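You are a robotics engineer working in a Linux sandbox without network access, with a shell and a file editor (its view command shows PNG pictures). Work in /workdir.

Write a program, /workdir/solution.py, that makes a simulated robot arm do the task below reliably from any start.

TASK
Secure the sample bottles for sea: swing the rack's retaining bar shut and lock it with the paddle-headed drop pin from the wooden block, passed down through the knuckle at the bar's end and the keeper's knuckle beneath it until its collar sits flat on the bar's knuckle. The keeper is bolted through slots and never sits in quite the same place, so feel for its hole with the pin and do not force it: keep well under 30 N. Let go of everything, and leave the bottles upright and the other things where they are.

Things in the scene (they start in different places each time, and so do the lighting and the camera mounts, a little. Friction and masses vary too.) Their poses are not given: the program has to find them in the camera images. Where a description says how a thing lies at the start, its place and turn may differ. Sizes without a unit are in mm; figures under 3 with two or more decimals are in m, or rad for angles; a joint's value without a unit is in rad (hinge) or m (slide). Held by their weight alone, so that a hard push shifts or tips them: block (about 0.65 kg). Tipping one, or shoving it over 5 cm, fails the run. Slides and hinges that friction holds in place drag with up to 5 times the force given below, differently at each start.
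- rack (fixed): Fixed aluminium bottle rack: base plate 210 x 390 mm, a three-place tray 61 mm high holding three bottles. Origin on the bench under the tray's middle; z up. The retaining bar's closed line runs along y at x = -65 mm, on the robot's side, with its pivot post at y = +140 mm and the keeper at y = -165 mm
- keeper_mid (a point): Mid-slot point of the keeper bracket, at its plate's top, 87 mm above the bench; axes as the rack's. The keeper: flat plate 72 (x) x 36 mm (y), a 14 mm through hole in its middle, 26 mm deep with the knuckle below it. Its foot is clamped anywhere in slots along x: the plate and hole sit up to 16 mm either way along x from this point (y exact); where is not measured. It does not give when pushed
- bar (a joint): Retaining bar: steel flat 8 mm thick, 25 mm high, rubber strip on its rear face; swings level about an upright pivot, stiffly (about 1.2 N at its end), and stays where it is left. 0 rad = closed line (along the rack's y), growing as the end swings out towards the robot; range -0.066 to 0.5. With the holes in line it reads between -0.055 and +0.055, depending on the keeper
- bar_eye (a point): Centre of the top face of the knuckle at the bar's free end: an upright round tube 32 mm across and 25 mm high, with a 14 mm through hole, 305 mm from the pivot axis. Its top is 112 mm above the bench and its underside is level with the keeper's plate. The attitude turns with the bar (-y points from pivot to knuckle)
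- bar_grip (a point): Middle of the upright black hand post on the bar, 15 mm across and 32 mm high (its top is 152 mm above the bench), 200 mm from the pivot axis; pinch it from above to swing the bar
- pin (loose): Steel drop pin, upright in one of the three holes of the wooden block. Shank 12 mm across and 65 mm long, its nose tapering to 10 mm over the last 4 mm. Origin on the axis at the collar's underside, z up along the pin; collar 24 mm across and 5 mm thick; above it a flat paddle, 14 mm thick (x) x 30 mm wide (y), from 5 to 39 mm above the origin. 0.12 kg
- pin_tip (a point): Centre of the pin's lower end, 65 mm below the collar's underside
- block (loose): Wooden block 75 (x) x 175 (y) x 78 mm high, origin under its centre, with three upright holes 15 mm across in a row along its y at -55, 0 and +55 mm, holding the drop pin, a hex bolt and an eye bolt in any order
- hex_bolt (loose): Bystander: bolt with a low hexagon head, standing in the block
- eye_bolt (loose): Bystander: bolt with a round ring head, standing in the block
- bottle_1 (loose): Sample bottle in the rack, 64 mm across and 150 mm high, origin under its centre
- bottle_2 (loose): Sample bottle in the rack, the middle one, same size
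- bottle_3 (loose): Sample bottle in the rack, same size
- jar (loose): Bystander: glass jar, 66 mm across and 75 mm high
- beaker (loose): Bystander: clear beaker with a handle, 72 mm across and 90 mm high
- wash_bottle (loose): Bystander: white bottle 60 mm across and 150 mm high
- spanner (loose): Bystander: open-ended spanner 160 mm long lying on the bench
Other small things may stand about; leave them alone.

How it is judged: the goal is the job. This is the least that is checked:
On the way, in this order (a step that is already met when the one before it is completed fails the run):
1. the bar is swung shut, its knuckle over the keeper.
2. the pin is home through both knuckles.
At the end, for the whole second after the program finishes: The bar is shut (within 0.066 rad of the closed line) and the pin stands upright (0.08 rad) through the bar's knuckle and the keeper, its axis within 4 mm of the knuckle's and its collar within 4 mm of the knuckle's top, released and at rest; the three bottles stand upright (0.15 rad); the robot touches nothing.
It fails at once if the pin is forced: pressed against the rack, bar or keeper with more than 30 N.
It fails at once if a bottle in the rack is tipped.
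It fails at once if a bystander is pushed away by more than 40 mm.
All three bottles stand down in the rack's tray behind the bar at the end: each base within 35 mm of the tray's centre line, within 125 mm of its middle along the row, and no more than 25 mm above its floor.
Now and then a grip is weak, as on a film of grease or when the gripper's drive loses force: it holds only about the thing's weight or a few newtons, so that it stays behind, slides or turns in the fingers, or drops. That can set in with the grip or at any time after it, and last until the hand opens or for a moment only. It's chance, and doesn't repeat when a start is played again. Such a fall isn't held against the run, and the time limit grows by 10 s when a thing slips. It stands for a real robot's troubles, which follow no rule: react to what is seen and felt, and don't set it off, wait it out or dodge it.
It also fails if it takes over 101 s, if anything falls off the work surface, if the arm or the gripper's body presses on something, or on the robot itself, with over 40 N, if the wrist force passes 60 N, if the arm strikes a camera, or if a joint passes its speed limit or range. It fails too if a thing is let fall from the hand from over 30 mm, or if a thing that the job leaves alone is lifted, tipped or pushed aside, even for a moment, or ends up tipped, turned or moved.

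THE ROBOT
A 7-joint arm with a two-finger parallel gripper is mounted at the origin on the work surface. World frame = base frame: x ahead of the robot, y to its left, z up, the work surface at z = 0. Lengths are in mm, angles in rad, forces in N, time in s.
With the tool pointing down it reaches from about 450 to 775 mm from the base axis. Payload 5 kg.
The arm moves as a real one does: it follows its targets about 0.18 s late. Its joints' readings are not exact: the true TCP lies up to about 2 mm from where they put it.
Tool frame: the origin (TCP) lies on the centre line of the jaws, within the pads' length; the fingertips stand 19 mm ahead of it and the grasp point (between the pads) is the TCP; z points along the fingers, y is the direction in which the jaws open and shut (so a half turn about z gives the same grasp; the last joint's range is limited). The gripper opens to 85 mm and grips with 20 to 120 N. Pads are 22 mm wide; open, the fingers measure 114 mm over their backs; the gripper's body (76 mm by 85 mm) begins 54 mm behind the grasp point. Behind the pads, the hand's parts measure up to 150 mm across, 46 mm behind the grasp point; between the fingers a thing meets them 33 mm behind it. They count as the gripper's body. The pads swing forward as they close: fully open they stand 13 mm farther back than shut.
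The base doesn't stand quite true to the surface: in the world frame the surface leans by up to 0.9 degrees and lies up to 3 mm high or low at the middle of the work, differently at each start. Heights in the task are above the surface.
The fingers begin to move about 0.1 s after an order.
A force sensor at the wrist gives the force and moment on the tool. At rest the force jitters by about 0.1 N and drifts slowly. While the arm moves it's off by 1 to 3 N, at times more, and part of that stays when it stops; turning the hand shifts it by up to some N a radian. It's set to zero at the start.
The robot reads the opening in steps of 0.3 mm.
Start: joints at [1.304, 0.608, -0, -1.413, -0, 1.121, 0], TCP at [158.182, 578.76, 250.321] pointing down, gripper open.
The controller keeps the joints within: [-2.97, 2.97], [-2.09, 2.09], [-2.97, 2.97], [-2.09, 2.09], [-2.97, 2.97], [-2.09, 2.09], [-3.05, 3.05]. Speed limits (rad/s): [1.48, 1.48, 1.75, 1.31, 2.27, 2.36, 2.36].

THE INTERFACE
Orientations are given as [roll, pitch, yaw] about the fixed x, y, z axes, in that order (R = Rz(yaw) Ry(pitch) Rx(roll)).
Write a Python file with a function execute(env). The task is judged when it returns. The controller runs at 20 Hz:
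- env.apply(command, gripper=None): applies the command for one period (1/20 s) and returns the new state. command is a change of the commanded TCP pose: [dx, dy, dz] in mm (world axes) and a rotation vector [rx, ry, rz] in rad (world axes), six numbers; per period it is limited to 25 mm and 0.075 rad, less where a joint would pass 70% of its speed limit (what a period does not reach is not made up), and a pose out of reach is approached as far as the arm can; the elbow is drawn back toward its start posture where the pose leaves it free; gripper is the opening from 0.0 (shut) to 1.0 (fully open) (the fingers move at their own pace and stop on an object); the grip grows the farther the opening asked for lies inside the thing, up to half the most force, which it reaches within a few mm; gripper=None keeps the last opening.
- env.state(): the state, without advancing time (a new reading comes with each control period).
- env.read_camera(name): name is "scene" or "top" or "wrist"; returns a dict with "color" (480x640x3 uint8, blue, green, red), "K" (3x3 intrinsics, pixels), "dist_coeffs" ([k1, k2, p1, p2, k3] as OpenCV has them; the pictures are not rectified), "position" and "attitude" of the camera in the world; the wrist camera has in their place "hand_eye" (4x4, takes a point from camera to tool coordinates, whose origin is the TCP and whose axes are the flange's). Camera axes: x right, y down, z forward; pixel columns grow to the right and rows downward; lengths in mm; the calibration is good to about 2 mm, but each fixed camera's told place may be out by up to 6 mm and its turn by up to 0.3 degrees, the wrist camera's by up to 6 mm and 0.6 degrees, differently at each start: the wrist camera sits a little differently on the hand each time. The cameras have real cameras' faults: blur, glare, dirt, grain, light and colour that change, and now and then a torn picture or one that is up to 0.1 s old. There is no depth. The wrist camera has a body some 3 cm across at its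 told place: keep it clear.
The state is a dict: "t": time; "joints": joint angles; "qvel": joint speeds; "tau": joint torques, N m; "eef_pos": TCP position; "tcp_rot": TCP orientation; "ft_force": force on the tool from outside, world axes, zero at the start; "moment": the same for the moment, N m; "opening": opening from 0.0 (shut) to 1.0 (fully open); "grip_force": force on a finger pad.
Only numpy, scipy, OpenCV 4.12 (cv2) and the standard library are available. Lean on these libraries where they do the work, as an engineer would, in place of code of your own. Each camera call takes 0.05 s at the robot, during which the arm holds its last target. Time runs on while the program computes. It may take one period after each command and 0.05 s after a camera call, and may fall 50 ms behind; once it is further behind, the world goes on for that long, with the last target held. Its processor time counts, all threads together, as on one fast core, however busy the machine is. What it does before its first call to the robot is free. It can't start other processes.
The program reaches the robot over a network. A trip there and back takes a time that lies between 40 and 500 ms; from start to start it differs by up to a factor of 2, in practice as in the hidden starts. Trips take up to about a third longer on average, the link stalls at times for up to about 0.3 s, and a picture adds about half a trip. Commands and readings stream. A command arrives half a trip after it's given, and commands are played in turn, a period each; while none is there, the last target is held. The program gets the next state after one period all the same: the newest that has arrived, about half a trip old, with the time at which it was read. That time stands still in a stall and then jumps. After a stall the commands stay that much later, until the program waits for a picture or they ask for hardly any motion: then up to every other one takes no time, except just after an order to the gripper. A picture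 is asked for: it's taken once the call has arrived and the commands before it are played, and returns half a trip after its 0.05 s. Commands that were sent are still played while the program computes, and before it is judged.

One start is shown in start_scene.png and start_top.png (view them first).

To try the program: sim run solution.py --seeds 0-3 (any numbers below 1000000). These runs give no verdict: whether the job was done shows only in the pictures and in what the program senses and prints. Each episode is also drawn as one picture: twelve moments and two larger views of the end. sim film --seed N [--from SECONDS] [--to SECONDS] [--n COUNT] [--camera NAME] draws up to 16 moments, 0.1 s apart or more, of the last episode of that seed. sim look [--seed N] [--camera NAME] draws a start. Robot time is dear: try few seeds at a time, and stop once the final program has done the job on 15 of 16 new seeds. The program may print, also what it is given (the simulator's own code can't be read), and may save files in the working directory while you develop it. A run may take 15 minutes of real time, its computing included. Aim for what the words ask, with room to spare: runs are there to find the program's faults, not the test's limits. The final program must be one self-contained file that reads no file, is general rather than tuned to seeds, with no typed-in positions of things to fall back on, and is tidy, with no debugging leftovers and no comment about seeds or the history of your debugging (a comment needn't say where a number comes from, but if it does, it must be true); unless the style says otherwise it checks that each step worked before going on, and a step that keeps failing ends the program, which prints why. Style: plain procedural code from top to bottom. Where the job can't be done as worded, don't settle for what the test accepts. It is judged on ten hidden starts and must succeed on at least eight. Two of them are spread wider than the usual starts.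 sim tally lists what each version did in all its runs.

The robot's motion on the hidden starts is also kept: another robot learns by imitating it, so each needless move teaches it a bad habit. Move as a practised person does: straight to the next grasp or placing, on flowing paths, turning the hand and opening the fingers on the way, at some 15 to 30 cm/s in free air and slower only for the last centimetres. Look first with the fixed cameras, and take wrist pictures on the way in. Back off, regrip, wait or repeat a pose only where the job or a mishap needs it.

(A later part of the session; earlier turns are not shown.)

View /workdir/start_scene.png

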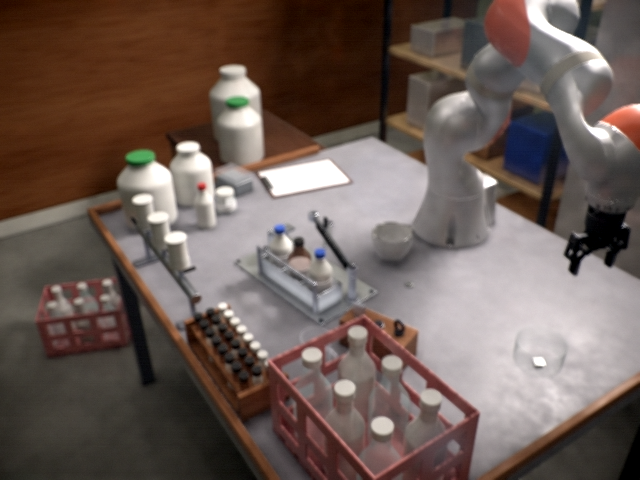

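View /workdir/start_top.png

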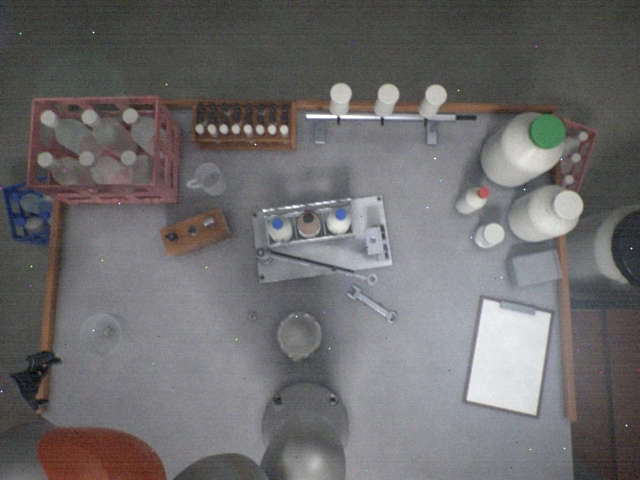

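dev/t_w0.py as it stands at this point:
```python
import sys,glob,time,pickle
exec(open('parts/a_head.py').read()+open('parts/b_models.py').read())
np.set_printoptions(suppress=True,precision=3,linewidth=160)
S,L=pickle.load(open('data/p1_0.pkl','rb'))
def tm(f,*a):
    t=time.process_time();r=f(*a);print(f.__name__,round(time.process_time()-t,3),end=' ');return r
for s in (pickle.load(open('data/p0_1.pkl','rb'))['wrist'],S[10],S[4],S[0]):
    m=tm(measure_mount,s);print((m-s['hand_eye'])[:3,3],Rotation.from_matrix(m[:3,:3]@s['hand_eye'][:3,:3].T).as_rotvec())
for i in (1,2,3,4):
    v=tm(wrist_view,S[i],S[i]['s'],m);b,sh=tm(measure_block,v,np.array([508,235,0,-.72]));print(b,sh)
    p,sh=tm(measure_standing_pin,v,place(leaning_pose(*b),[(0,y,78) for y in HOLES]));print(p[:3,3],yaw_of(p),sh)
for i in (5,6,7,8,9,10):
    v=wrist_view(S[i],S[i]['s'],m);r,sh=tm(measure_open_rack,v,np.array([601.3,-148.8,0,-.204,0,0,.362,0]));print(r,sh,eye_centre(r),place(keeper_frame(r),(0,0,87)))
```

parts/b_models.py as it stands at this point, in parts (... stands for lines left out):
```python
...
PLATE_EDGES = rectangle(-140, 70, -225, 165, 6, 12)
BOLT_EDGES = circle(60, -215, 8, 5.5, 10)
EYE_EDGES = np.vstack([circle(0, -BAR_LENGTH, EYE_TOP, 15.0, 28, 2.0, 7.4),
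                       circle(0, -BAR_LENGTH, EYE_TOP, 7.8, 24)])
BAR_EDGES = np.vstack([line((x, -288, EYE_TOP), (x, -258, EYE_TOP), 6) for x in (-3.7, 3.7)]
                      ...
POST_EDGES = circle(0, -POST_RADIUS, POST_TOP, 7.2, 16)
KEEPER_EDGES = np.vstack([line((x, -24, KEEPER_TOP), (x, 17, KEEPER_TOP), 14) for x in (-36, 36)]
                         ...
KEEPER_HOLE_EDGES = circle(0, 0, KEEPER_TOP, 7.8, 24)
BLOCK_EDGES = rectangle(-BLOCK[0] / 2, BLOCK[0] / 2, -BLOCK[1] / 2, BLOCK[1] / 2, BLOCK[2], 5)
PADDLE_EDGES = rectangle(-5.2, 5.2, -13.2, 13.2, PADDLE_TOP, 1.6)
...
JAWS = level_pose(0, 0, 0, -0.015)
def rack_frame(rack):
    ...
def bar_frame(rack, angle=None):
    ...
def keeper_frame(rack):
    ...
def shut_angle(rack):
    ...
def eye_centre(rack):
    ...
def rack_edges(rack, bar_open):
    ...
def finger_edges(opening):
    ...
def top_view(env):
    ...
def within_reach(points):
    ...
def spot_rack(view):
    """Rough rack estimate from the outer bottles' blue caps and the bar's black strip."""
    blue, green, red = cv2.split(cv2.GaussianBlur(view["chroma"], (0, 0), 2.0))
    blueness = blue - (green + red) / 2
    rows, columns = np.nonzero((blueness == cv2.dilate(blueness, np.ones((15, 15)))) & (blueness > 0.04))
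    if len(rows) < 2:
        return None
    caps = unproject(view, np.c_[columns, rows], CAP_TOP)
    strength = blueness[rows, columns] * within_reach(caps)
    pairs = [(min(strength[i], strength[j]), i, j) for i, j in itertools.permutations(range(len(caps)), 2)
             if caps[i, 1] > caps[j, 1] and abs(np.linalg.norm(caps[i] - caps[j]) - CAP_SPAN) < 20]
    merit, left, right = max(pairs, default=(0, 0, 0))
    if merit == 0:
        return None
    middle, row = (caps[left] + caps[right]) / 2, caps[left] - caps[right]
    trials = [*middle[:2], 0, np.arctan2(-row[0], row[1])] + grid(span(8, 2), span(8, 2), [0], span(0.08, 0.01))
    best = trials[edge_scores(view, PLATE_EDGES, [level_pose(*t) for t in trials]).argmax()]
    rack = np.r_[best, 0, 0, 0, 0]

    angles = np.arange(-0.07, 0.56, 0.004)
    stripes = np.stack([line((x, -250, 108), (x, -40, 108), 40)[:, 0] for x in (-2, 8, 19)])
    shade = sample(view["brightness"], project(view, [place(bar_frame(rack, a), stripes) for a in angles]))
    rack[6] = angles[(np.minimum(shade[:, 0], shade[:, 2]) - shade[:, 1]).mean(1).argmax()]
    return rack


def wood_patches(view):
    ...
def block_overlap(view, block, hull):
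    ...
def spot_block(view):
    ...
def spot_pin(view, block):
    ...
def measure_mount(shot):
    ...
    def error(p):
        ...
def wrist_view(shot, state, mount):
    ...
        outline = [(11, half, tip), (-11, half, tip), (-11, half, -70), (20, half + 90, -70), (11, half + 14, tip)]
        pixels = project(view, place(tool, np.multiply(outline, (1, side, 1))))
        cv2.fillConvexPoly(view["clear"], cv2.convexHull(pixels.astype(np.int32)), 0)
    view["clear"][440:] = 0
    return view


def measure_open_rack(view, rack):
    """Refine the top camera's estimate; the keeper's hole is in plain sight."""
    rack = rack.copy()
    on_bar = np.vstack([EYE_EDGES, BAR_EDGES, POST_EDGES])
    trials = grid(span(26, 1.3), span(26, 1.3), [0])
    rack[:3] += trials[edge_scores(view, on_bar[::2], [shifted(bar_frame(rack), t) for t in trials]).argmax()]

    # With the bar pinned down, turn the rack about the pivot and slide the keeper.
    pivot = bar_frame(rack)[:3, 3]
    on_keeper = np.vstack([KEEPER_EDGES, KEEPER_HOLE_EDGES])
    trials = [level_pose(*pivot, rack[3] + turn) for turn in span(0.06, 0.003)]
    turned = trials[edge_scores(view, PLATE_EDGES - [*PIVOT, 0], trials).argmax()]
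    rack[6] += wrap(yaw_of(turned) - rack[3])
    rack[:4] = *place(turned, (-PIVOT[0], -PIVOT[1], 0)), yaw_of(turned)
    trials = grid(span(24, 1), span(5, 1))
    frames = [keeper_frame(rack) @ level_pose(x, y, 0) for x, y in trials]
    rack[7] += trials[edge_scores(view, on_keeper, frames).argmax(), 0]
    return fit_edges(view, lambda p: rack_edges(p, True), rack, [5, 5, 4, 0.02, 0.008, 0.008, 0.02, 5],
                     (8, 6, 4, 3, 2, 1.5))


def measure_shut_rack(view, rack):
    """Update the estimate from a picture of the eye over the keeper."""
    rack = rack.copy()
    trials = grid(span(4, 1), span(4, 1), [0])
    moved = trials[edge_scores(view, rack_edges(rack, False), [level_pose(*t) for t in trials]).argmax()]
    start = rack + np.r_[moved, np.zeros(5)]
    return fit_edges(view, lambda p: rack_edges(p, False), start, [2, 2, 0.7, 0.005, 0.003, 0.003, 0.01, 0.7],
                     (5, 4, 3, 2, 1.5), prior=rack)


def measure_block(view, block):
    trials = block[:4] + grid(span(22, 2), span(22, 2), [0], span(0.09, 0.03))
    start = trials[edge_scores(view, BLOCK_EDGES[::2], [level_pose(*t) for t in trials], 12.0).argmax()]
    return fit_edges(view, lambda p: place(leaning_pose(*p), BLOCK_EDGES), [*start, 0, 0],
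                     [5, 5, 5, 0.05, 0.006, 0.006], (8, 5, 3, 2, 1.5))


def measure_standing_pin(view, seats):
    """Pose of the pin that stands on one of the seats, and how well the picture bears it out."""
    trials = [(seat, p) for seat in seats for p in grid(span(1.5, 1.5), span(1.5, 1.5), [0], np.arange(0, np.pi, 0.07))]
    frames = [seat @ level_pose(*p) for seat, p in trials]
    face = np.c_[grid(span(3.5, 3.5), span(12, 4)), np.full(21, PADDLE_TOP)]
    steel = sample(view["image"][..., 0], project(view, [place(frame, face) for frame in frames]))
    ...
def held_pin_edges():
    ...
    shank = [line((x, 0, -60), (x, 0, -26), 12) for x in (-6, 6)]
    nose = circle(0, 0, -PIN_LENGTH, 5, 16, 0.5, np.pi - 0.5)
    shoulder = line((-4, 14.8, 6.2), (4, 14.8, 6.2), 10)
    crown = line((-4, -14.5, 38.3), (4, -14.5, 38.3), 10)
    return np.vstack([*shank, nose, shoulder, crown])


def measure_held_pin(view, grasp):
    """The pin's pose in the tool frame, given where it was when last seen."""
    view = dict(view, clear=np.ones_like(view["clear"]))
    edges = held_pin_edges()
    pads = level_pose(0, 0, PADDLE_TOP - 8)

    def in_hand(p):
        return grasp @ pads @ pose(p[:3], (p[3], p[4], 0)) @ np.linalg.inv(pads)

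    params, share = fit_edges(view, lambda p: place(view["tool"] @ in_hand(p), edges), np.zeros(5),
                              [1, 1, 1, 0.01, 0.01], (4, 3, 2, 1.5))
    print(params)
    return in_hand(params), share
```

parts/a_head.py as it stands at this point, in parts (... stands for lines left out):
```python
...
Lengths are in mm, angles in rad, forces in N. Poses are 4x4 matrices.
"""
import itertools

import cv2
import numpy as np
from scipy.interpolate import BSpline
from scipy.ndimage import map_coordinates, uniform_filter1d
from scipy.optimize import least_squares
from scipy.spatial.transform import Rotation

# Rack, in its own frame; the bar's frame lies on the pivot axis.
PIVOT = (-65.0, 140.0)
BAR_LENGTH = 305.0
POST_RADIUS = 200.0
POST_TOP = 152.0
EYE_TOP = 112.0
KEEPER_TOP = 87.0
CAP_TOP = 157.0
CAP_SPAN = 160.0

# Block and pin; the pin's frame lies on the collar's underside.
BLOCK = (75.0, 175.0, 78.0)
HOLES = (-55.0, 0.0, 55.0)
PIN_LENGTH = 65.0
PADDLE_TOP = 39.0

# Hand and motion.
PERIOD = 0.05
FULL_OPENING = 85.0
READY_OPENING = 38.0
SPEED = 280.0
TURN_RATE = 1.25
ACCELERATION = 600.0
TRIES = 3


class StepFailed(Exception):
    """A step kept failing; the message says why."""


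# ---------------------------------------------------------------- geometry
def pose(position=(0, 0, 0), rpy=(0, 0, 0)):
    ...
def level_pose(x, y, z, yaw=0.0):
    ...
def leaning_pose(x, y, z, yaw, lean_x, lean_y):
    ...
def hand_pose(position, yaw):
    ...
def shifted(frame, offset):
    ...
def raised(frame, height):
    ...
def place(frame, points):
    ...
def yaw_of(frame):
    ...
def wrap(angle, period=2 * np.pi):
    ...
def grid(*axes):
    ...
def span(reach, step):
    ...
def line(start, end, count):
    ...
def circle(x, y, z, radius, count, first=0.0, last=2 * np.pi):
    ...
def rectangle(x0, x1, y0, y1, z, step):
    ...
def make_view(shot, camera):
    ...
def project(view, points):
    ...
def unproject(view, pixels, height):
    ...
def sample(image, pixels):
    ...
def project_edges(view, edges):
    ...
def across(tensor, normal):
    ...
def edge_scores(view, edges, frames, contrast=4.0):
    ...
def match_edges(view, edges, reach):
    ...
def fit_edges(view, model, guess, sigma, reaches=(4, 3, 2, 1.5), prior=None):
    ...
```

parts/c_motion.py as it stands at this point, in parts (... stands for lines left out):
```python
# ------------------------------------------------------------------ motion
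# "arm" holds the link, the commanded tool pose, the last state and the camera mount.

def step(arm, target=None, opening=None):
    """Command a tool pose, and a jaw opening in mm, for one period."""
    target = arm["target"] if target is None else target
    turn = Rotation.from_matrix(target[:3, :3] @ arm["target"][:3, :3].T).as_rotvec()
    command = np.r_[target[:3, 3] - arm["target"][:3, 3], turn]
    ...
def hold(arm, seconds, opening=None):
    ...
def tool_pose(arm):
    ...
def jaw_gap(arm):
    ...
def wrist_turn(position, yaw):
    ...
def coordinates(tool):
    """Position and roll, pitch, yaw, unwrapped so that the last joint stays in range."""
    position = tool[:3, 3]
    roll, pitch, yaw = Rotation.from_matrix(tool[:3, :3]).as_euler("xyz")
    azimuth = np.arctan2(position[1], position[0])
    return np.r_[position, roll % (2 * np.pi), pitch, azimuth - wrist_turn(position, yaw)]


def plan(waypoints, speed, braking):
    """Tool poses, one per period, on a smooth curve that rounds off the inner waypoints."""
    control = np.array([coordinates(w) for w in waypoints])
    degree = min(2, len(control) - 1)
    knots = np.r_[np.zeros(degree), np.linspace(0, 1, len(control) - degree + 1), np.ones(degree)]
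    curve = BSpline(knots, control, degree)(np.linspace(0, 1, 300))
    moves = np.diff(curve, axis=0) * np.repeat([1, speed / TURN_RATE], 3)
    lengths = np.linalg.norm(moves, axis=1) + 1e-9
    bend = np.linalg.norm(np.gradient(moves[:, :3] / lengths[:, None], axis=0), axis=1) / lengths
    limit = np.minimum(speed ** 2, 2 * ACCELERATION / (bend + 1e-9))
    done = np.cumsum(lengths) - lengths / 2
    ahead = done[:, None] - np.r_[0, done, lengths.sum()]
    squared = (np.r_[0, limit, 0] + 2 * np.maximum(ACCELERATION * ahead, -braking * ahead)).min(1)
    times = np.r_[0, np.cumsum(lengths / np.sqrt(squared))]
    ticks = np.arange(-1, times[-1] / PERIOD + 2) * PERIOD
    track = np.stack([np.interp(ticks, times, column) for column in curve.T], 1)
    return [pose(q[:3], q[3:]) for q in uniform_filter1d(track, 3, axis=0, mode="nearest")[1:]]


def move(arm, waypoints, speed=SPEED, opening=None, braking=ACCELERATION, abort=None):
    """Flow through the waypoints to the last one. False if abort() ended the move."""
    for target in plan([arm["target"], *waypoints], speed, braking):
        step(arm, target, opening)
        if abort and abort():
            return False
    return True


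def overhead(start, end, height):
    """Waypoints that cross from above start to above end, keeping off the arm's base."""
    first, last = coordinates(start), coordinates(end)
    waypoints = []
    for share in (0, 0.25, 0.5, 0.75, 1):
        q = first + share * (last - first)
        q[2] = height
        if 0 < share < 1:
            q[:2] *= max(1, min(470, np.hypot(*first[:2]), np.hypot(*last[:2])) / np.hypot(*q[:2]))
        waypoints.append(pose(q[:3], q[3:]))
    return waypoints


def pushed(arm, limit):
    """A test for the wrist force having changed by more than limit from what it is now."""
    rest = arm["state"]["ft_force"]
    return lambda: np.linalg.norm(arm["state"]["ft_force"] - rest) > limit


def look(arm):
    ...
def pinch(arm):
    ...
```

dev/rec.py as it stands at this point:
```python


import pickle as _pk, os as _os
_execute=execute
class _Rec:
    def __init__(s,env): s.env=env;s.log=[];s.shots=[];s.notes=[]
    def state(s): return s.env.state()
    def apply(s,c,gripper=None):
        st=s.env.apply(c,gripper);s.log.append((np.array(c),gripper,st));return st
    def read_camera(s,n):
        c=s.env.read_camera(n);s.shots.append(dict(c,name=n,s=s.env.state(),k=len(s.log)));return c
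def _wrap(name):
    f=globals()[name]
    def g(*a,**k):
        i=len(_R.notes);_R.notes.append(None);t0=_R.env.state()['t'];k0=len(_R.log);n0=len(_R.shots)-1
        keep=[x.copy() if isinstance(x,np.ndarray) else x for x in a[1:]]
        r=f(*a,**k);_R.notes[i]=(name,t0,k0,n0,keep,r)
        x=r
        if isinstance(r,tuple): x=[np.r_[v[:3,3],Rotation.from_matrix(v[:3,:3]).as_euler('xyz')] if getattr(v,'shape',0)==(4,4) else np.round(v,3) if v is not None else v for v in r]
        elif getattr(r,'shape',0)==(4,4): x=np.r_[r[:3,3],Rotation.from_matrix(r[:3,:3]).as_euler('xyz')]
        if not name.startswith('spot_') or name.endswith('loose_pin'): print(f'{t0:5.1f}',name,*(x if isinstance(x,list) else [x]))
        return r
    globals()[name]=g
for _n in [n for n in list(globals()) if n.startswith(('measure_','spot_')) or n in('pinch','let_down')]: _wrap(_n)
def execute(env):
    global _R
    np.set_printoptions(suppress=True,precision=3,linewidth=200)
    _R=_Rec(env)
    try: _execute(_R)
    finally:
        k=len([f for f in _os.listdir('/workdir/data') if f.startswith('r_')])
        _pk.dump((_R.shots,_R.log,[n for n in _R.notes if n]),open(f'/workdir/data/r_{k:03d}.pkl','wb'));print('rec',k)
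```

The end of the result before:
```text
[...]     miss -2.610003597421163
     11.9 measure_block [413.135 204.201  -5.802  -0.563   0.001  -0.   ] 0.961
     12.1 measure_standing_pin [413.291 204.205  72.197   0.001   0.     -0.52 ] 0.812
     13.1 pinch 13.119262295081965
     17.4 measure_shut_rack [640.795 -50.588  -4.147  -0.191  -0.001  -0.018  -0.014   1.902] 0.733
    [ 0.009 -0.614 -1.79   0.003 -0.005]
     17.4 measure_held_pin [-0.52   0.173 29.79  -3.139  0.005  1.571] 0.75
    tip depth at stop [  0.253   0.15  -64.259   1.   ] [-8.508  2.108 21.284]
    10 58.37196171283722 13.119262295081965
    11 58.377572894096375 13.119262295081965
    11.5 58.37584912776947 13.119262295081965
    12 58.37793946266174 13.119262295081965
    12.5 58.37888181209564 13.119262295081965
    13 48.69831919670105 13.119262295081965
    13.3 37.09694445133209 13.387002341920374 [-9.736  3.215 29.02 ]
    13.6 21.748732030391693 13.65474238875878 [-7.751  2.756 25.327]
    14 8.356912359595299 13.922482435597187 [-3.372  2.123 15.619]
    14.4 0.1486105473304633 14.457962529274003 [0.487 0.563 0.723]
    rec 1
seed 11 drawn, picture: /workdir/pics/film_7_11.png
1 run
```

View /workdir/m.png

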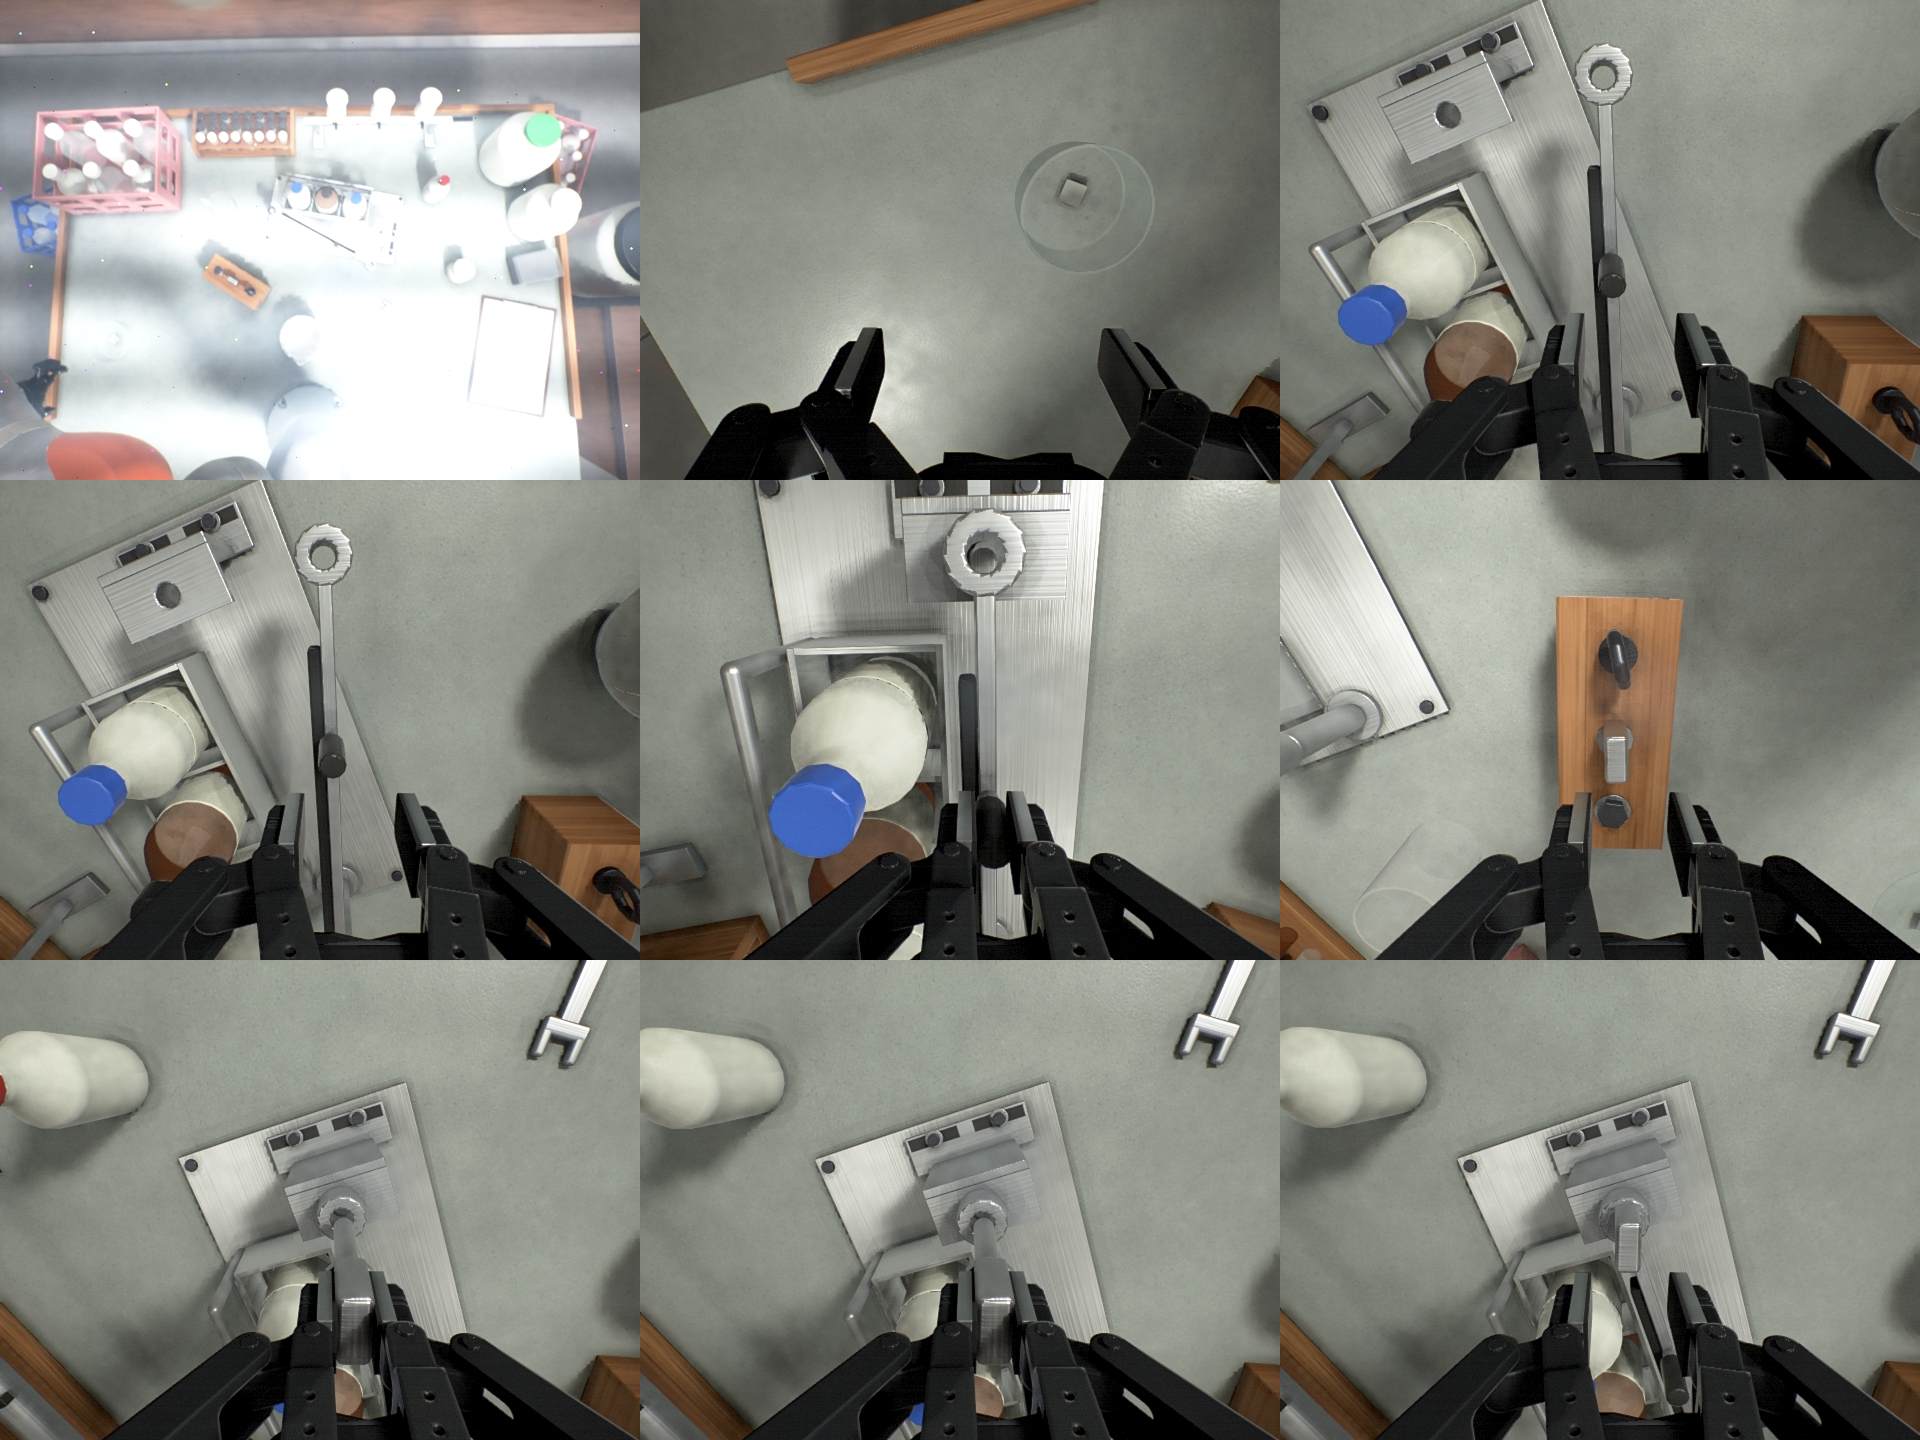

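```bash
cd /workdir; python3 - <<'E'
s=open('parts/b_models.py').read()
a=s.index('def measure_open_rack');b=s.index('def measure_block')
s=s[:a]+'''def measure_open_rack(view, rack):
    """Refine the top camera's estimate: first the bar, then the plate, then the keeper."""
    on_bar = np.vstack([EYE_EDGES, BAR_EDGES, POST_EDGES]) + [0, BAR_LENGTH, 0]
    eye = np.r_[eye_centre(rack) - [0, 0, EYE_TOP], rack[3] - rack[6]]
    trials = eye + grid(span(30, 1.5), span(30, 1.5), [0], [0])
    ring = edge_scores(view, EYE_EDGES[::2] + [0, BAR_LENGTH, 0], [level_pose(*t) for t in trials])
    trials = (trials[np.argsort(-ring)[:25], None] + grid([0], [0], [0], span(0.09, 0.006))).reshape(-1, 4)
    eye = trials[edge_scores(view, on_bar, [level_pose(*t) for t in trials]).argmax()]
    eye, _ = fit_edges(view, lambda p: place(level_pose(*p), on_bar), eye, [3, 3, 5, 0.02], (5, 4, 3, 2))

    pivot = place(level_pose(*eye), (0, BAR_LENGTH, 0))
    trials = [*pivot, rack[3]] + grid(span(3, 1.5), span(3, 1.5), [0], span(0.12, 0.004))
    best = trials[edge_scores(view, np.vstack([PLATE_EDGES, BOLT_EDGES]) - [*PIVOT, 0],
                              [level_pose(*t) for t in trials]).argmax()]
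    rack = np.r_[place(level_pose(*pivot, best[3]), (-PIVOT[0], -PIVOT[1], 0)), best[3], 0, 0, best[3] - eye[3], 0]

    trials = grid(span(22, 1), span(4, 1), [0])
    frames = [keeper_frame(rack) @ level_pose(*t) for t in trials]
    rack[7] = trials[edge_scores(view, np.vstack([KEEPER_EDGES, KEEPER_HOLE_EDGES]), frames).argmax(), 0]
    return fit_edges(view, lambda p: rack_edges(p, True), rack, [5, 5, 4, 0.02, 0.006, 0.006, 0.02, 5],
                     (6, 5, 4, 3, 2, 1.5))


def measure_shut_rack(view, rack):
    """Update the estimate from a picture of the eye over the keeper."""
    start = rack.copy()
    fixed = np.vstack([place(rack_frame(rack), np.vstack([PLATE_EDGES, BOLT_EDGES])),
                       place(keeper_frame(rack), KEEPER_EDGES)])
    trials = grid(span(4, 1), span(4, 1), [0])
    start[:3] += trials[(edge_scores(view, fixed, [level_pose(*t) for t in trials])
                         - 0.002 * (trials ** 2).sum(1)).argmax()]
    angles = rack[6] + span(0.06, 0.002)
    start[6] = angles[(edge_scores(view, np.vstack([EYE_EDGES, BAR_EDGES]), [bar_frame(start, a) for a in angles])
                       - 2 * np.abs(angles - rack[6])).argmax()]
    return fit_edges(view, lambda p: rack_edges(p, False), start, [2, 2, 1, 0.005, 0.003, 0.003, 0.02, 0.7],
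                     (4, 3, 2, 1.5), prior=rack)


'''+s[b:]
s=s.replace('''    trials = [*middle[:2], 0, np.arctan2(-row[0], row[1])] + grid(span(8, 2), span(8, 2), [0], span(0.08, 0.01))
    best = trials[edge_scores(view, PLATE_EDGES, [level_pose(*t) for t in trials]).argmax()]
    rack = np.r_[best, 0, 0, 0, 0]
''','''    nudges = grid(span(6, 2), span(6, 2), [0], span(0.06, 0.01))
    trials = [*middle[:2], 0, np.arctan2(-row[0], row[1])] + nudges
    scores = edge_scores(view, PLATE_EDGES, [level_pose(*t) for t in trials])
    rack = np.r_[trials[(scores - ((nudges / [30, 30, 1, 0.2]) ** 2).sum(1)).argmax()], 0, 0, 0, 0]
''')
a=s.index('def measure_held_pin')
s=s[:a]+'''def measure_held_pin(view, grasp):
    """The pin's pose in the tool frame, given how it was last held; it may have slid or turned."""
    view = dict(view, clear=np.ones_like(view["clear"]))
    edges = held_pin_edges()

    def in_hand(p):
        c, s = np.cos(p[3]), np.sin(p[3])
        turn = np.array([[1, 0, p[4], 0], [0, c, -s, 0], [-p[4], s, c, 0], [0, 0, 0, 1]])
        return grasp @ level_pose(p[0], p[1], p[2] + GRIP_HEIGHT) @ turn @ level_pose(0, 0, -GRIP_HEIGHT)

    def fit(start, sigma):
        params, share = fit_edges(view, lambda p: place(view["tool"] @ in_hand(p), edges), start, sigma, (4, 3, 2, 1.5))
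        return in_hand(params), share

    unmoved = fit(np.zeros(5), [1, 1, 0.7, 0.008, 0.008])
    if unmoved[1] > 0.85:
        return unmoved
    trials = grid([0], span(4, 1), np.arange(-22, 10, 1.0), span(0.24, 0.015), [0])
    scores = edge_scores(view, edges, [view["tool"] @ in_hand(p) for p in trials])
    moved = fit(trials[(scores - ((trials / [1, 15, 100, 0.8, 1]) ** 2).sum(1)).argmax()], [1, 1.5, 2, 0.02, 0.008])
    return moved if moved[1] > unmoved[1] + 0.12 else unmoved


def mask_held_pin(view, grasp):
    corners = np.vstack([grid((-8, 8), (-6, 6), [-PIN_LENGTH]), grid((-13, 13), (-16, 16), (0, PADDLE_TOP))])
    pixels = project(view, place(view["tool"] @ grasp, corners))
    cv2.fillConvexPoly(view["clear"], cv2.convexHull(pixels.astype(np.int32)), 0)


'''
open('parts/b_models.py','w').write(s)

s=open('parts/a_head.py').read()
s=s.replace('''PADDLE_TOP = 39.0
''','''PADDLE_TOP = 39.0
PADDLE_THICKNESS = 14.0
''').replace('''READY_OPENING = 38.0
''','''READY_OPENING = 34.0
RELEASE_OPENING = 24.0
GRIP_HEIGHT = 34.0  # TCP above the collar's underside: the pin can slide 10 mm up the pads
CARRY_HEIGHT = 30.0  # pin's tip above the eye: clear even if the pin slides down the pads
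LIGHT_GRIP = 7.0  # pad force at which a blocked pin slides at about 13 N
TOUCH_FORCE = 5.0
''').replace("from scipy.ndimage import map_coordinates, uniform_filter1d","from scipy.ndimage import uniform_filter1d")
s=s.replace("ACCELERATION = 600.0\n","ACCELERATION = 600.0\nBRAKING = 350.0\n")
open('parts/a_head.py','w').write(s)

s=open('parts/c_motion.py').read()
s=s.replace('''# "arm" holds the link, the commanded tool pose, the last state and the camera mount.''','''# "arm" holds the link, the commanded tool pose, the last state, the wrist
# camera's mount and the times that pictures took to arrive.''')
s=s.replace("def plan(waypoints, speed, braking):","def plan(waypoints, speed):").replace("-braking * ahead","-BRAKING * ahead")
s=s.replace("opening=None, braking=ACCELERATION, abort=None","opening=None, abort=None").replace("speed, braking):","speed):")
a=s.index('def overhead');b=s.index('def pushed')
s=s[:a]+'''def reachable(tool):
    """The pose, raised if need be to where the elbow can fold far enough."""
    lowest = 80 + np.sqrt(max(430 ** 2 - tool[0, 3] ** 2 - tool[1, 3] ** 2, 0))
    return raised(tool, max(lowest - tool[2, 3], 0))


def between(start, end, share):
    q = coordinates(start) + share * (coordinates(end) - coordinates(start))
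    return pose(q[:3], q[3:])


def crossing(start, end, height):
    """Waypoints at the given height from start towards end, bowed away from the arm's base."""
    least = min(470, np.hypot(*start[:2, 3]), np.hypot(*end[:2, 3]))
    waypoints = [between(start, end, share) for share in (0.2, 0.4, 0.6, 0.8)]
    for waypoint in waypoints:
        waypoint[:2, 3] *= max(1, least / np.hypot(*waypoint[:2, 3]))
        waypoint[2, 3] = height
    return [reachable(waypoint) for waypoint in waypoints]


'''+s[b:]
a=s.index('def look')
s=s[:a]+'''def reaction_time(arm):
    """From a touch until the arm can have stopped: a trip over the link and the arm's lag."""
    return 0.7 * np.median(arm["picture_times"]) + 0.22


def look(arm):
    """A wrist picture with the arm at rest."""
    for _ in range(2 * TRIES):
        asked = arm["env"].state()["t"]
        shot = arm["env"].read_camera("wrist")
        arm["state"] = arm["env"].state()
        arm["picture_times"].append(arm["state"]["t"] - asked)
        if np.abs(arm["state"]["qvel"]).max() < 0.04:
            break
    return wrist_view(shot, arm["state"], arm["mount"])


def observe(arm, measure, needed):
    """Measure from a wrist picture, taking another if the fit is poor. None if all are poor."""
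    hold(arm, 0.35)
    for _ in range(TRIES):
        result, share = measure(look(arm))
        if share >= needed:
            break
    # The controller drops what it could not reach, so the target may be out of step.
    arm["state"] = arm["env"].state()
    error = np.linalg.norm(arm["state"]["eef_pos"] - arm["target"][:3, 3])
    if error > (1.0 if np.abs(arm["state"]["qvel"]).max() < 0.01 else 3.0):
        arm["target"] = tool_pose(arm)
    return result if share >= needed else None


def pinch(arm, width):
    """Close the jaws; True if they come to rest on something of about this width."""
    hold(arm, 0.15)
    gaps = []
    for _ in range(50):
        step(arm, opening=0)
        gaps.append(jaw_gap(arm))
        if gaps[-1] < width + 3 and len(gaps) > 2 and np.ptp(gaps[-3:]) < 0.6:
            break
    return abs(gaps[-1] - width) < 3


'''
open('parts/c_motion.py','w').write(s)
E
cat > parts/d_job.py <<'E'
# ----------------------------------------------------------------- the bar

def survey(env):
    """Rough rack estimate, block pose and the pin's likely hole, from the top camera."""
    for _ in range(2 * TRIES):
        view = top_view(env)
        rack, block = spot_rack(view), spot_block(view)
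        if rack is not None and block is not None:
            return rack, block, spot_pin(view, block)
    raise StepFailed("the top camera does not show the " + ("rack" if rack is None else "block"))


def find_mount(env):
    for _ in range(2 * TRIES):
        mount = measure_mount(env.read_camera("wrist"))
        if mount is not None:
            return mount
    raise StepFailed("the wrist camera does not show the fingers")


def post_grip(rack, angle=None):
    """Hand on the post, jaws across the bar and the camera over its eye."""
    bar = bar_frame(rack, angle)
    return hand_pose(place(bar, (0, -POST_RADIUS - 2, POST_TOP - 6)), yaw_of(bar) - np.pi / 2)


def take_post(arm, rack):
    """Look at the rack on the way in and pinch the post."""
    above = raised(post_grip(rack), 60)
    move(arm, crossing(arm["target"], above, 245) + [above], opening=READY_OPENING)
    for _ in range(TRIES):
        seen = observe(arm, lambda view: measure_open_rack(view, rack), 0.5)
        if seen is None:
            move(arm, [arm["target"] @ level_pose(15, -20, -15)])
            continue
        rack = seen
        grip = post_grip(rack)
        if move(arm, [raised(grip, 48), raised(grip, 30), grip], abort=pushed(arm, 12)) and pinch(arm, 14):
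            return rack
        hold(arm, 0.3, READY_OPENING)
        move(arm, [raised(grip, 60)])
    raise StepFailed("could not find and pinch the bar's post")


def swing_shut(arm, rack):
    """Swing the bar until the picture shows its eye over the keeper's hole, and let go."""
    move(arm, [post_grip(rack, a) for a in np.linspace(rack[6], shut_angle(rack), 9)[1:]], 150, abort=pushed(arm, 35))
    rack[6] = shut_angle(rack)
    for _ in range(TRIES + 1):
        rack = observe(arm, lambda view: measure_shut_rack(view, rack), 0.4)
        if rack is None:
            raise StepFailed("cannot see the bar's eye over the keeper")
        if abs(rack[6] - shut_angle(rack)) * BAR_LENGTH < 0.9:
            hold(arm, 0.2, RELEASE_OPENING)
            return rack
        move(arm, [post_grip(rack, shut_angle(rack)) @ np.linalg.inv(post_grip(rack)) @ arm["target"]], 60)
        rack[6] = shut_angle(rack)
    raise StepFailed("the bar's eye does not come over the keeper's hole")


# ----------------------------------------------------------------- the pin
# "grasp" is the pin's pose in the tool frame, its +y towards the camera, and
# "seat" is the pin's pose when it is home. Heights are the tip's above the eye.

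def pin_seat(rack):
    seat = rack_frame(rack) @ level_pose(0, 0, 0, np.pi)
    seat[:3, 3] = eye_centre(rack)
    return seat


def holding(seat, grasp, height, aim=(0, 0)):
    """The tool pose that holds the pin upright with its tip at this height."""
    return seat @ level_pose(*aim, height + PIN_LENGTH) @ np.linalg.inv(grasp)


def tip_height(seat, grasp, tool):
    return place(np.linalg.inv(seat) @ tool @ grasp, (0, 0, -PIN_LENGTH))[2]


def pin_lost(arm):
    return jaw_gap(arm) < PADDLE_THICKNESS - 4


def find_pin_in_block(arm, block, hole):
    """Go over the likely hole and tell the pin from the bolts. Returns the block and the pin."""
    def measure(view):
        fitted, share = measure_block(view, block)
        seats = [leaning_pose(*fitted) @ level_pose(0, y, BLOCK[2]) for y in HOLES]
        pin, pin_share = measure_standing_pin(view, seats)
        return (fitted, pin), min(share, pin_share)

    position = place(level_pose(*block[:4]), (0, hole, BLOCK[2] + GRIP_HEIGHT + 73))
    yaw = block[3] - np.pi / 2
    above = hand_pose(position, yaw + np.pi * (abs(wrist_turn(position, yaw)) > 2.5))
    route = [above]
    if np.linalg.norm(position[:2] - arm["target"][:2, 3]) > 60:
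        rise = max(205 - arm["target"][2, 3], 0)
        route = [raised(arm["target"], 0.6 * rise), raised(arm["target"], rise),
                 *crossing(arm["target"], above, 205), above]
    poses = plan([arm["target"], *route], SPEED)
    for target in poses:
        step(arm, target, READY_OPENING if target[2, 3] > 180 else None)
    seen = observe(arm, measure, 0.5)
    if seen is None:
        move(arm, [above @ level_pose(-20, 15, -20)])
        seen = observe(arm, measure, 0.4)
    return seen or (block, None)


def take_pin(arm, pin):
    """Pinch the paddle's flat faces from above. Returns the grasp, or None on a miss."""
    down = hand_pose((0, 0, GRIP_HEIGHT), np.pi / 2)
    options = [pin @ level_pose(0, 0, 0, turn) @ down for turn in (0, np.pi)]
    grip = min((g for g in options if abs(wrist_turn(g[:3, 3], yaw_of(g))) < 2.85),
               key=lambda g: abs(coordinates(g)[5] - coordinates(arm["target"])[5]))
    if move(arm, [raised(grip, 55), raised(grip, 30), grip], abort=pushed(arm, 10)) and pinch(arm, PADDLE_THICKNESS):
        return np.linalg.inv(down)
    hold(arm, 0.3, READY_OPENING)
    move(arm, [raised(grip, 73)])
    return None


def carry_pin(arm, rack, grasp):
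    """Draw the pin out of the block and take it round the post to the eye. False if it is lost."""
    start, end = arm["target"], holding(pin_seat(rack), grasp, CARRY_HEIGHT)
    lift = np.array([0, 0, max(end[2, 3] - start[2, 3], 125)])
    route = [start @ level_pose(0, 0, -70), shifted(start, 1.1 * lift)]
    for share, y in ((0.6, 20), (0.9, -110)):
        via = between(start, end, share)
        via[:3, 3] = *place(rack_frame(rack), (-118, y, EYE_TOP))[:2], end[2, 3] + 5
        route.append(reachable(via))
    return move(arm, route + [end], abort=lambda: pin_lost(arm))


def sight_pin_and_eye(arm, rack, grasp):
    """Measure the held pin and the eye in one picture, so that the camera's errors cancel."""
    def measure(view):
        held, pin_share = measure_held_pin(view, grasp)
        mask_held_pin(view, held)
        fitted, share = measure_shut_rack(view, rack)
        return (fitted, held), min(share, pin_share)

    return observe(arm, measure, 0.45) or (rack, grasp)


def let_down(arm, seat, grasp, aims, probe_level=None):
    """Lower the pin until it is home or is stopped; returns the height it was stopped at.

    The arm is stiff and hears of a touch late, so the pin is held lightly: when
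    blocked it slides up the pads, and the speed is chosen to stop within that
    slide. Through probe_level the pin is held firmly and creeps. aims are the
    sideways offsets for the eye and for the keeper.
    """
    levels = np.array([0, KEEPER_TOP - EYE_TOP])
    delay = reaction_time(arm)
    slide = max(grasp[2, 3] - 27.5, 0)
    rest = arm["state"]["ft_force"]
    height = tip_height(seat, grasp, arm["target"])
    drift = (np.linalg.inv(seat) @ arm["target"] @ grasp)[:2, 3] - aims[0]
    opening, adjusted, speed = 0.0, -np.inf, 0.0
    while height > -PIN_LENGTH - 1.2 and not pin_lost(arm):
        state = arm["state"]
        force = state["ft_force"] - rest
        if force[2] > TOUCH_FORCE or np.hypot(*force[:2]) > 3 * TOUCH_FORCE:
            return tip_height(seat, grasp, tool_pose(arm))
        if height < (16 if probe_level is None else probe_level - 1.5) and state["t"] > adjusted + delay + 0.2:
            excess = state["grip_force"] - LIGHT_GRIP
            if opening == 0 or abs(excess) > 2.5:
                opening = np.clip(opening + excess / 30, 13.3, 14.3) if opening else PADDLE_THICKNESS
                adjusted = state["t"]
        yielding = opening > 0 and state["grip_force"] < LIGHT_GRIP + 4
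        wanted = (0.5 + slide * yielding) / delay
        margin = max(np.abs(height - levels).min() - 2.5, 0)
        wanted = wanted + 3 * margin if height > 0 else max(wanted, min(3 * margin, 12))
        wanted = min(wanted, 60, 5 + 4 * max(height + PIN_LENGTH, 0))
        speed = min(wanted, speed + 15)
        height -= speed * PERIOD
        aim = [np.interp(height, levels[::-1] + [4, -6], (low, high)) for high, low in zip(*aims)]
        step(arm, holding(seat, grasp, height, aim), opening)
    return None


def feel_home(arm, rack, grasp):
    """Pass the pin through both knuckles, feeling about for a hole that it misses."""
    eye_search = [(0, 0), (0, 2), (0, -2), (2, 0), (-2, 0), (0, 4), (0, -4), (2, 2.5), (-2, -2.5), (2, -2.5), (-2, 2.5)]
    keeper_search = [(2.5, 0), (-2.5, 0), (0, 1.5), (0, -1.5), (5, 0), (-5, 0), (7.5, 0), (-7.5, 0), (10, 0), (-10, 0)]
    seat, eye_aim, keeper_aim, level, sighted = pin_seat(rack), np.zeros(2), np.zeros(2), None, False
    while True:
        keeper = place(np.linalg.inv(seat) @ keeper_frame(rack), (0, 0, KEEPER_TOP))[:2] + eye_aim + keeper_aim
        aims = (keeper if level is not None and level < 0 else eye_aim, keeper)
        if level is None:
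            move(arm, [holding(seat, grasp, CARRY_HEIGHT - 4, aims[0])], 80)
        else:
            move(arm, [raised(arm["target"], 1.8), holding(seat, grasp, level + 1.0, aims[0])], 20, opening=0)
            hold(arm, reaction_time(arm))
        stopped = let_down(arm, seat, grasp, aims, level)
        if stopped is None or stopped < 6 - PIN_LENGTH:
            return rack

        # The tip now rests on a known surface, which tells how far the pin has slid.
        hold(arm, reaction_time(arm) + 0.2)
        level = 0 if stopped > -12 else KEEPER_TOP - EYE_TOP
        grasp = grasp @ level_pose(0, 0, level - tip_height(seat, grasp, tool_pose(arm)))
        search = keeper_search if level else eye_search
        if not search:
            move(arm, [raised(arm["target"], 2)], 20, opening=0)
            raise StepFailed("the pin does not find the hole in the " + ("keeper" if level else "bar's eye"))
        if level:
            keeper_aim = np.array(search.pop(0))
        else:
            eye_aim = np.array(search.pop(0))
            if not sighted:
                move(arm, [raised(arm["target"], 15)], 60, opening=0)
                rack, grasp = sight_pin_and_eye(arm, rack, grasp)
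                seat, sighted = pin_seat(rack), True


def release_and_inspect(arm, rack):
    """Let go, draw back, and return the pin's pose if it stands in the eye."""
    hold(arm, 0.1)
    hold(arm, 0.2, READY_OPENING)
    seat = pin_seat(rack)
    move(arm, [seat @ hand_pose((0, 0, GRIP_HEIGHT + 70), np.pi / 2)])
    seats = [seat @ level_pose(0, 0, proud) for proud in (0, 10, 20, 30, 40)]
    return observe(arm, lambda view: measure_standing_pin(view, seats), 0.4)


def lock_bar(arm, rack, block, hole):
    """Fetch the pin and put it home, going back for it if it slips from the fingers."""
    for _ in range(TRIES + 1):
        block, pin = find_pin_in_block(arm, block, hole)
        if pin is None:
            raise StepFailed("cannot see the pin in the block")
        hole = place(np.linalg.inv(leaning_pose(*block)), pin[:3, 3])[1]
        grasp = take_pin(arm, pin)
        if grasp is None:
            continue
        if not carry_pin(arm, rack, grasp):
            print("The pin slipped from the fingers.")
            continue
        rack, grasp = sight_pin_and_eye(arm, rack, grasp)
        rack = feel_home(arm, rack, grasp)
        pin = release_and_inspect(arm, rack)
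        if pin is not None and pin[2, 3] - eye_centre(rack)[2] < 4:
            return
        raise StepFailed("pin not home")
    raise StepFailed("the pin keeps slipping from the fingers")


def execute(env):
    state = env.state()
    arm = {"env": env, "state": state, "target": pose(state["eef_pos"], state["tcp_rot"]), "picture_times": []}
    try:
        rack, block, hole = survey(env)
        arm["mount"] = find_mount(env)
        rack = take_post(arm, rack)
        rack = swing_shut(arm, rack)
        lock_bar(arm, rack, block, hole)
        print("The bar is shut and the pin is home.")
    except StepFailed as reason:
        print(f"Stopped: {reason}.")
E
cat > dev/mk.sh <<'E'
cd /workdir; cat parts/a_head.py parts/b_models.py parts/c_motion.py parts/d_job.py > solution.py; cat solution.py $1 dev/rec.py > dev/t.py
E
cat > dev/replay.py <<'E'
import sys,glob,time,pickle
exec(open('solution.py').read())
np.set_printoptions(suppress=True,precision=3,linewidth=200)
def dots(s,v,P,box=(0,0,640,480),f=1.5):
    x,y,w,h=box;im=cv2.resize(s['color'][y:y+h,x:x+w],None,fx=f,fy=f,interpolation=cv2.INTER_CUBIC)
    for u in project(v,P): cv2.circle(im,tuple(np.round((u-[x,y]+.5)*f-.5).astype(int)),1,(0,255,0),-1)
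    return im
def load(k):
    S,L,N=pickle.load(open(f'data/r_{k:03d}.pkl','rb'));return S,L,N,measure_mount([s for s in S if s['name']=='wrist'][0])
class E:
    def __init__(s,c): s.c=c
    def read_camera(s,n): return s.c
if __name__=='__main__':
  for k in map(int,sys.argv[1:]):
    S,L,N,m=load(k);rack=spot_rack(top_view(E(S[0])));print('---',k,rack)
    for name,t,k0,i,a,r in N:
        if name in('measure_open_rack','measure_shut_rack','measure_held_pin'):
            v=wrist_view(S[i],S[i]['s'],m);t0=time.process_time()
            if name=='measure_held_pin': g,sh=measure_held_pin(v,a[0]);print('held',g[:3,3],place(g,(0,0,-65)),round(sh,2),round(time.process_time()-t0,2));continue
            if name=='measure_shut_rack': rack[6]=a[0][6]
            rack,sh=globals()[name](v,rack);print(name[8:12],rack,round(sh,2),eye_centre(rack),round((rack[6]-shut_angle(rack))*305,2),round(time.process_time()-t0,2))
E
sh dev/mk.sh; OMP_NUM_THREADS=1 python3 dev/replay.py 0 1
```

```text
--- 0 [ 664.329 -162.719    0.       0.037    0.       0.       0.322    0.   ]
open [ 656.902 -163.715   -4.602    0.035    0.012   -0.004    0.312    0.337] 0.78 [ 503.073 -320.741  104.852] 95.56 0.33
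shut [ 656.414 -163.486   -4.975    0.038    0.011   -0.006    0.001    0.118] 0.7 [ 596.844 -332.032  104.901] 0.39 0.04
shut [ 656.255 -163.327   -5.37     0.039    0.007   -0.005    0.001   -0.128] 0.78 [ 596.842 -331.575  105.127] 0.28 0.04
--- 1 [637.458 -49.604   0.     -0.188   0.      0.      0.334   0.   ]
open [640.54  -51.616  -5.747  -0.188   0.001  -0.003   0.321   0.471] 0.81 [ 453.757 -168.215  105.673] 98.52 0.28
shut [640.436 -52.469  -5.194  -0.188  -0.002  -0.003  -0.008   0.215] 0.67 [ 547.664 -202.567  106.857] -2.13 0.04
shut [640.662 -50.611  -5.412  -0.189  -0.001  -0.003  -0.007   0.427] 0.73 [ 547.698 -200.743  106.5  ] -1.8 0.04
held [-0.246  0.175 29.437] [-0.169  0.414 94.437] 0.72 1.12
```

```bash
cd /workdir; python3 - <<'E'
s=open('parts/d_job.py').read()
s=s.replace('''    height = tip_height(seat, grasp, arm["target"])
    drift = (np.linalg.inv(seat) @ arm["target"] @ grasp)[:2, 3] - aims[0]
''','''    height = first = tip_height(seat, grasp, arm["target"])
    askew = arm["target"] @ np.linalg.inv(holding(seat, grasp, first, aims[0]))
''')
s=s.replace('''        step(arm, holding(seat, grasp, height, aim), opening)
''','''        target = holding(seat, grasp, height, aim)
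        step(arm, between(askew @ target, target, min((first - height) / 12, 1)), opening)
''')
s=s.replace('''        if level is None:
            move(arm, [holding(seat, grasp, CARRY_HEIGHT - 4, aims[0])], 80)
        else:
''','''        if level is None:
            ready = holding(seat, grasp, CARRY_HEIGHT)
            if np.linalg.norm(ready[:3, 3] - arm["target"][:3, 3]) > 6:
                move(arm, [ready], 80)
        else:
''')
open('parts/d_job.py','w').write(s)
s=open('parts/b_models.py').read()
s=s.replace('''    trials = grid([0], span(4, 1), np.arange(-22, 10, 1.0), span(0.24, 0.015), [0])
    scores = edge_scores(view, edges, [view["tool"] @ in_hand(p) for p in trials])
''','''    trials = grid([0], span(4, 1), np.arange(-22, 11, 1.5), span(0.2, 0.02), [0])
    scores = edge_scores(view, edges[::2], view["tool"] @ np.array([in_hand(p) for p in trials]))
''')
open('parts/b_models.py','w').write(s)
E
sh dev/mk.sh; sim run dev/t.py --seeds 3-6
```

```text
seed 3: stopped at 22.05 s: the force at the wrist passed 60 N (22.05 s, 0.66 s of it while the program computed)
  peaks (forces smoothed over 0.04 s; joint_speed as a share of its limit): {'wrist_N': 61.56, 'joint_speed': 0.37}
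  printed:
      0.4 measure_mount [  82.885  -10.28  -121.065   -0.328   -0.001    1.56 ]
      5.5 measure_open_rack [561.812 -43.031  -3.982   0.02    0.005  -0.02    0.312   3.619] 0.78
      6.6 pinch True
      9.0 measure_shut_rack [560.823 -42.801  -4.375   0.021   0.005  -0.024  -0.014   3.449] 0.72
     12.6 measure_block [439.139 415.018  -3.115  -0.192   0.01   -0.003] 0.938
     12.8 measure_standing_pin [427.822 360.381  74.321  -0.01   -0.001   2.766] 1.0
     13.9 pinch True
     18.6 measure_held_pin [ 0.335 -0.329 34.351  3.138 -0.001  1.571] 0.75
     18.6 measure_shut_rack [562.56  -41.396  -4.632   0.019   0.004  -0.026  -0.013   4.036] 0.899
     18.6 let_down -39.000638208854944
    rec 2
seed 4: stopped at 24.86 s: the force at the wrist passed 60 N (24.86 s, 0.36 s of it while the program computed)
  peaks (forces smoothed over 0.04 s; joint_speed as a share of its limit): {'wrist_N': 60.74, 'joint_speed': 0.33}
  printed:
      0.5 measure_mount [  82.353   -9.859 -128.156   -0.328   -0.       1.564]
      6.1 measure_open_rack [611.33  -95.707  -0.456  -0.172  -0.      0.003   0.375  14.043] 0.805
      7.1 pinch True
      9.4 measure_shut_rack [610.942 -95.192   0.135  -0.173   0.004   0.004  -0.042  14.792] 0.779
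     10.2 measure_shut_rack [610.934 -94.964   0.424  -0.173   0.006   0.003  -0.049  14.873] 0.761
     14.4 measure_block [418.832 417.454  -4.219   0.722   0.003  -0.001] 0.831
     14.5 measure_standing_pin [382.91  457.23   73.862   0.001  -0.003   0.736] 0.896
     15.5 pinch True
     21.1 measure_held_pin [-0.695  0.368 33.365 -3.135  0.001  1.571] 0.867
     21.1 measure_shut_rack [611.739 -94.15    0.243  -0.173   0.002   0.003  -0.05   14.424] 0.816
     21.1 let_down -38.64286194659712
    rec 5
seed 5: stopped at 21.51 s: the force at the wrist passed 60 N (21.51 s, 0.65 s of it while the program computed)
  peaks (forces smoothed over 0.04 s; joint_speed as a share of its limit): {'wrist_N': 61.43, 'joint_speed': 0.34}
  printed:
      0.5 measure_mount [  79.407  -11.452 -126.426   -0.329   -0.004    1.554]
      5.8 measure_open_rack [672.111 -22.817  -3.102  -0.09    0.012  -0.006   0.267  -0.054] 0.768
      6.8 pinch True
      8.8 measure_shut_rack [672.183 -22.73   -3.482  -0.09    0.015  -0.      0.009  -0.943] 0.775
      9.6 measure_shut_rack [672.308 -22.575  -3.343  -0.09    0.018   0.002   0.004  -1.299] 0.783
     12.9 measure_block [384.844 338.763  -3.613   0.161  -0.001   0.002] 0.613
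     13.1 measure_standing_pin [392.69  284.627  74.41    0.      0.002   0.404] 0.542
     14.2 pinch True
     18.7 measure_held_pin [ 3.922  0.987 41.413 -3.078 -0.014  1.57 ] 0.717
     18.8 measure_shut_rack [672.792 -22.007  -4.166  -0.089   0.01    0.003   0.003  -1.179] 0.862
     19.2 let_down -47.796301118615546
    rec 3
seed 6: stopped at 24.34 s: the force at the wrist passed 60 N (24.34 s, 0.53 s of it while the program computed)
  peaks (forces smoothed over 0.04 s; joint_speed as a share of its limit): {'wrist_N': 61.51, 'joint_speed': 0.34}
  printed:
      0.5 measure_mount [  83.078  -12.224 -119.046   -0.327    0.001    1.56 ]
      6.2 measure_open_rack [ 634.067 -138.546   -2.072   -0.054    0.007    0.007    0.209   -9.4  ] 0.774
      7.2 pinch True
      9.2 measure_shut_rack [ 633.693 -138.377   -1.624   -0.052    0.007    0.008    0.035   -9.716] 0.705
     14.0 measure_block [541.673 194.268  -1.957  -0.623  -0.032   0.007] 0.879
     14.1 measure_standing_pin [574.709 239.251  74.413  -0.03   -0.013  -0.598] 0.979
     15.0 pinch True
     20.7 measure_held_pin [-0.012 -0.275 33.979 -3.105 -0.004  1.571] 0.833
     20.8 measure_shut_rack [ 634.485 -137.75    -2.059   -0.054    0.005    0.007    0.034   -8.523] 0.818
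     20.8 let_down -38.799337412893195
    rec 4
seed 3 drawn, picture: /workdir/pics/film_11_3.png
seed 4 drawn, picture: /workdir/pics/film_11_4.png
seed 5 drawn, picture: /workdir/pics/film_11_5.png
seed 6 drawn, picture: /workdir/pics/film_11_6.png
4 run
```

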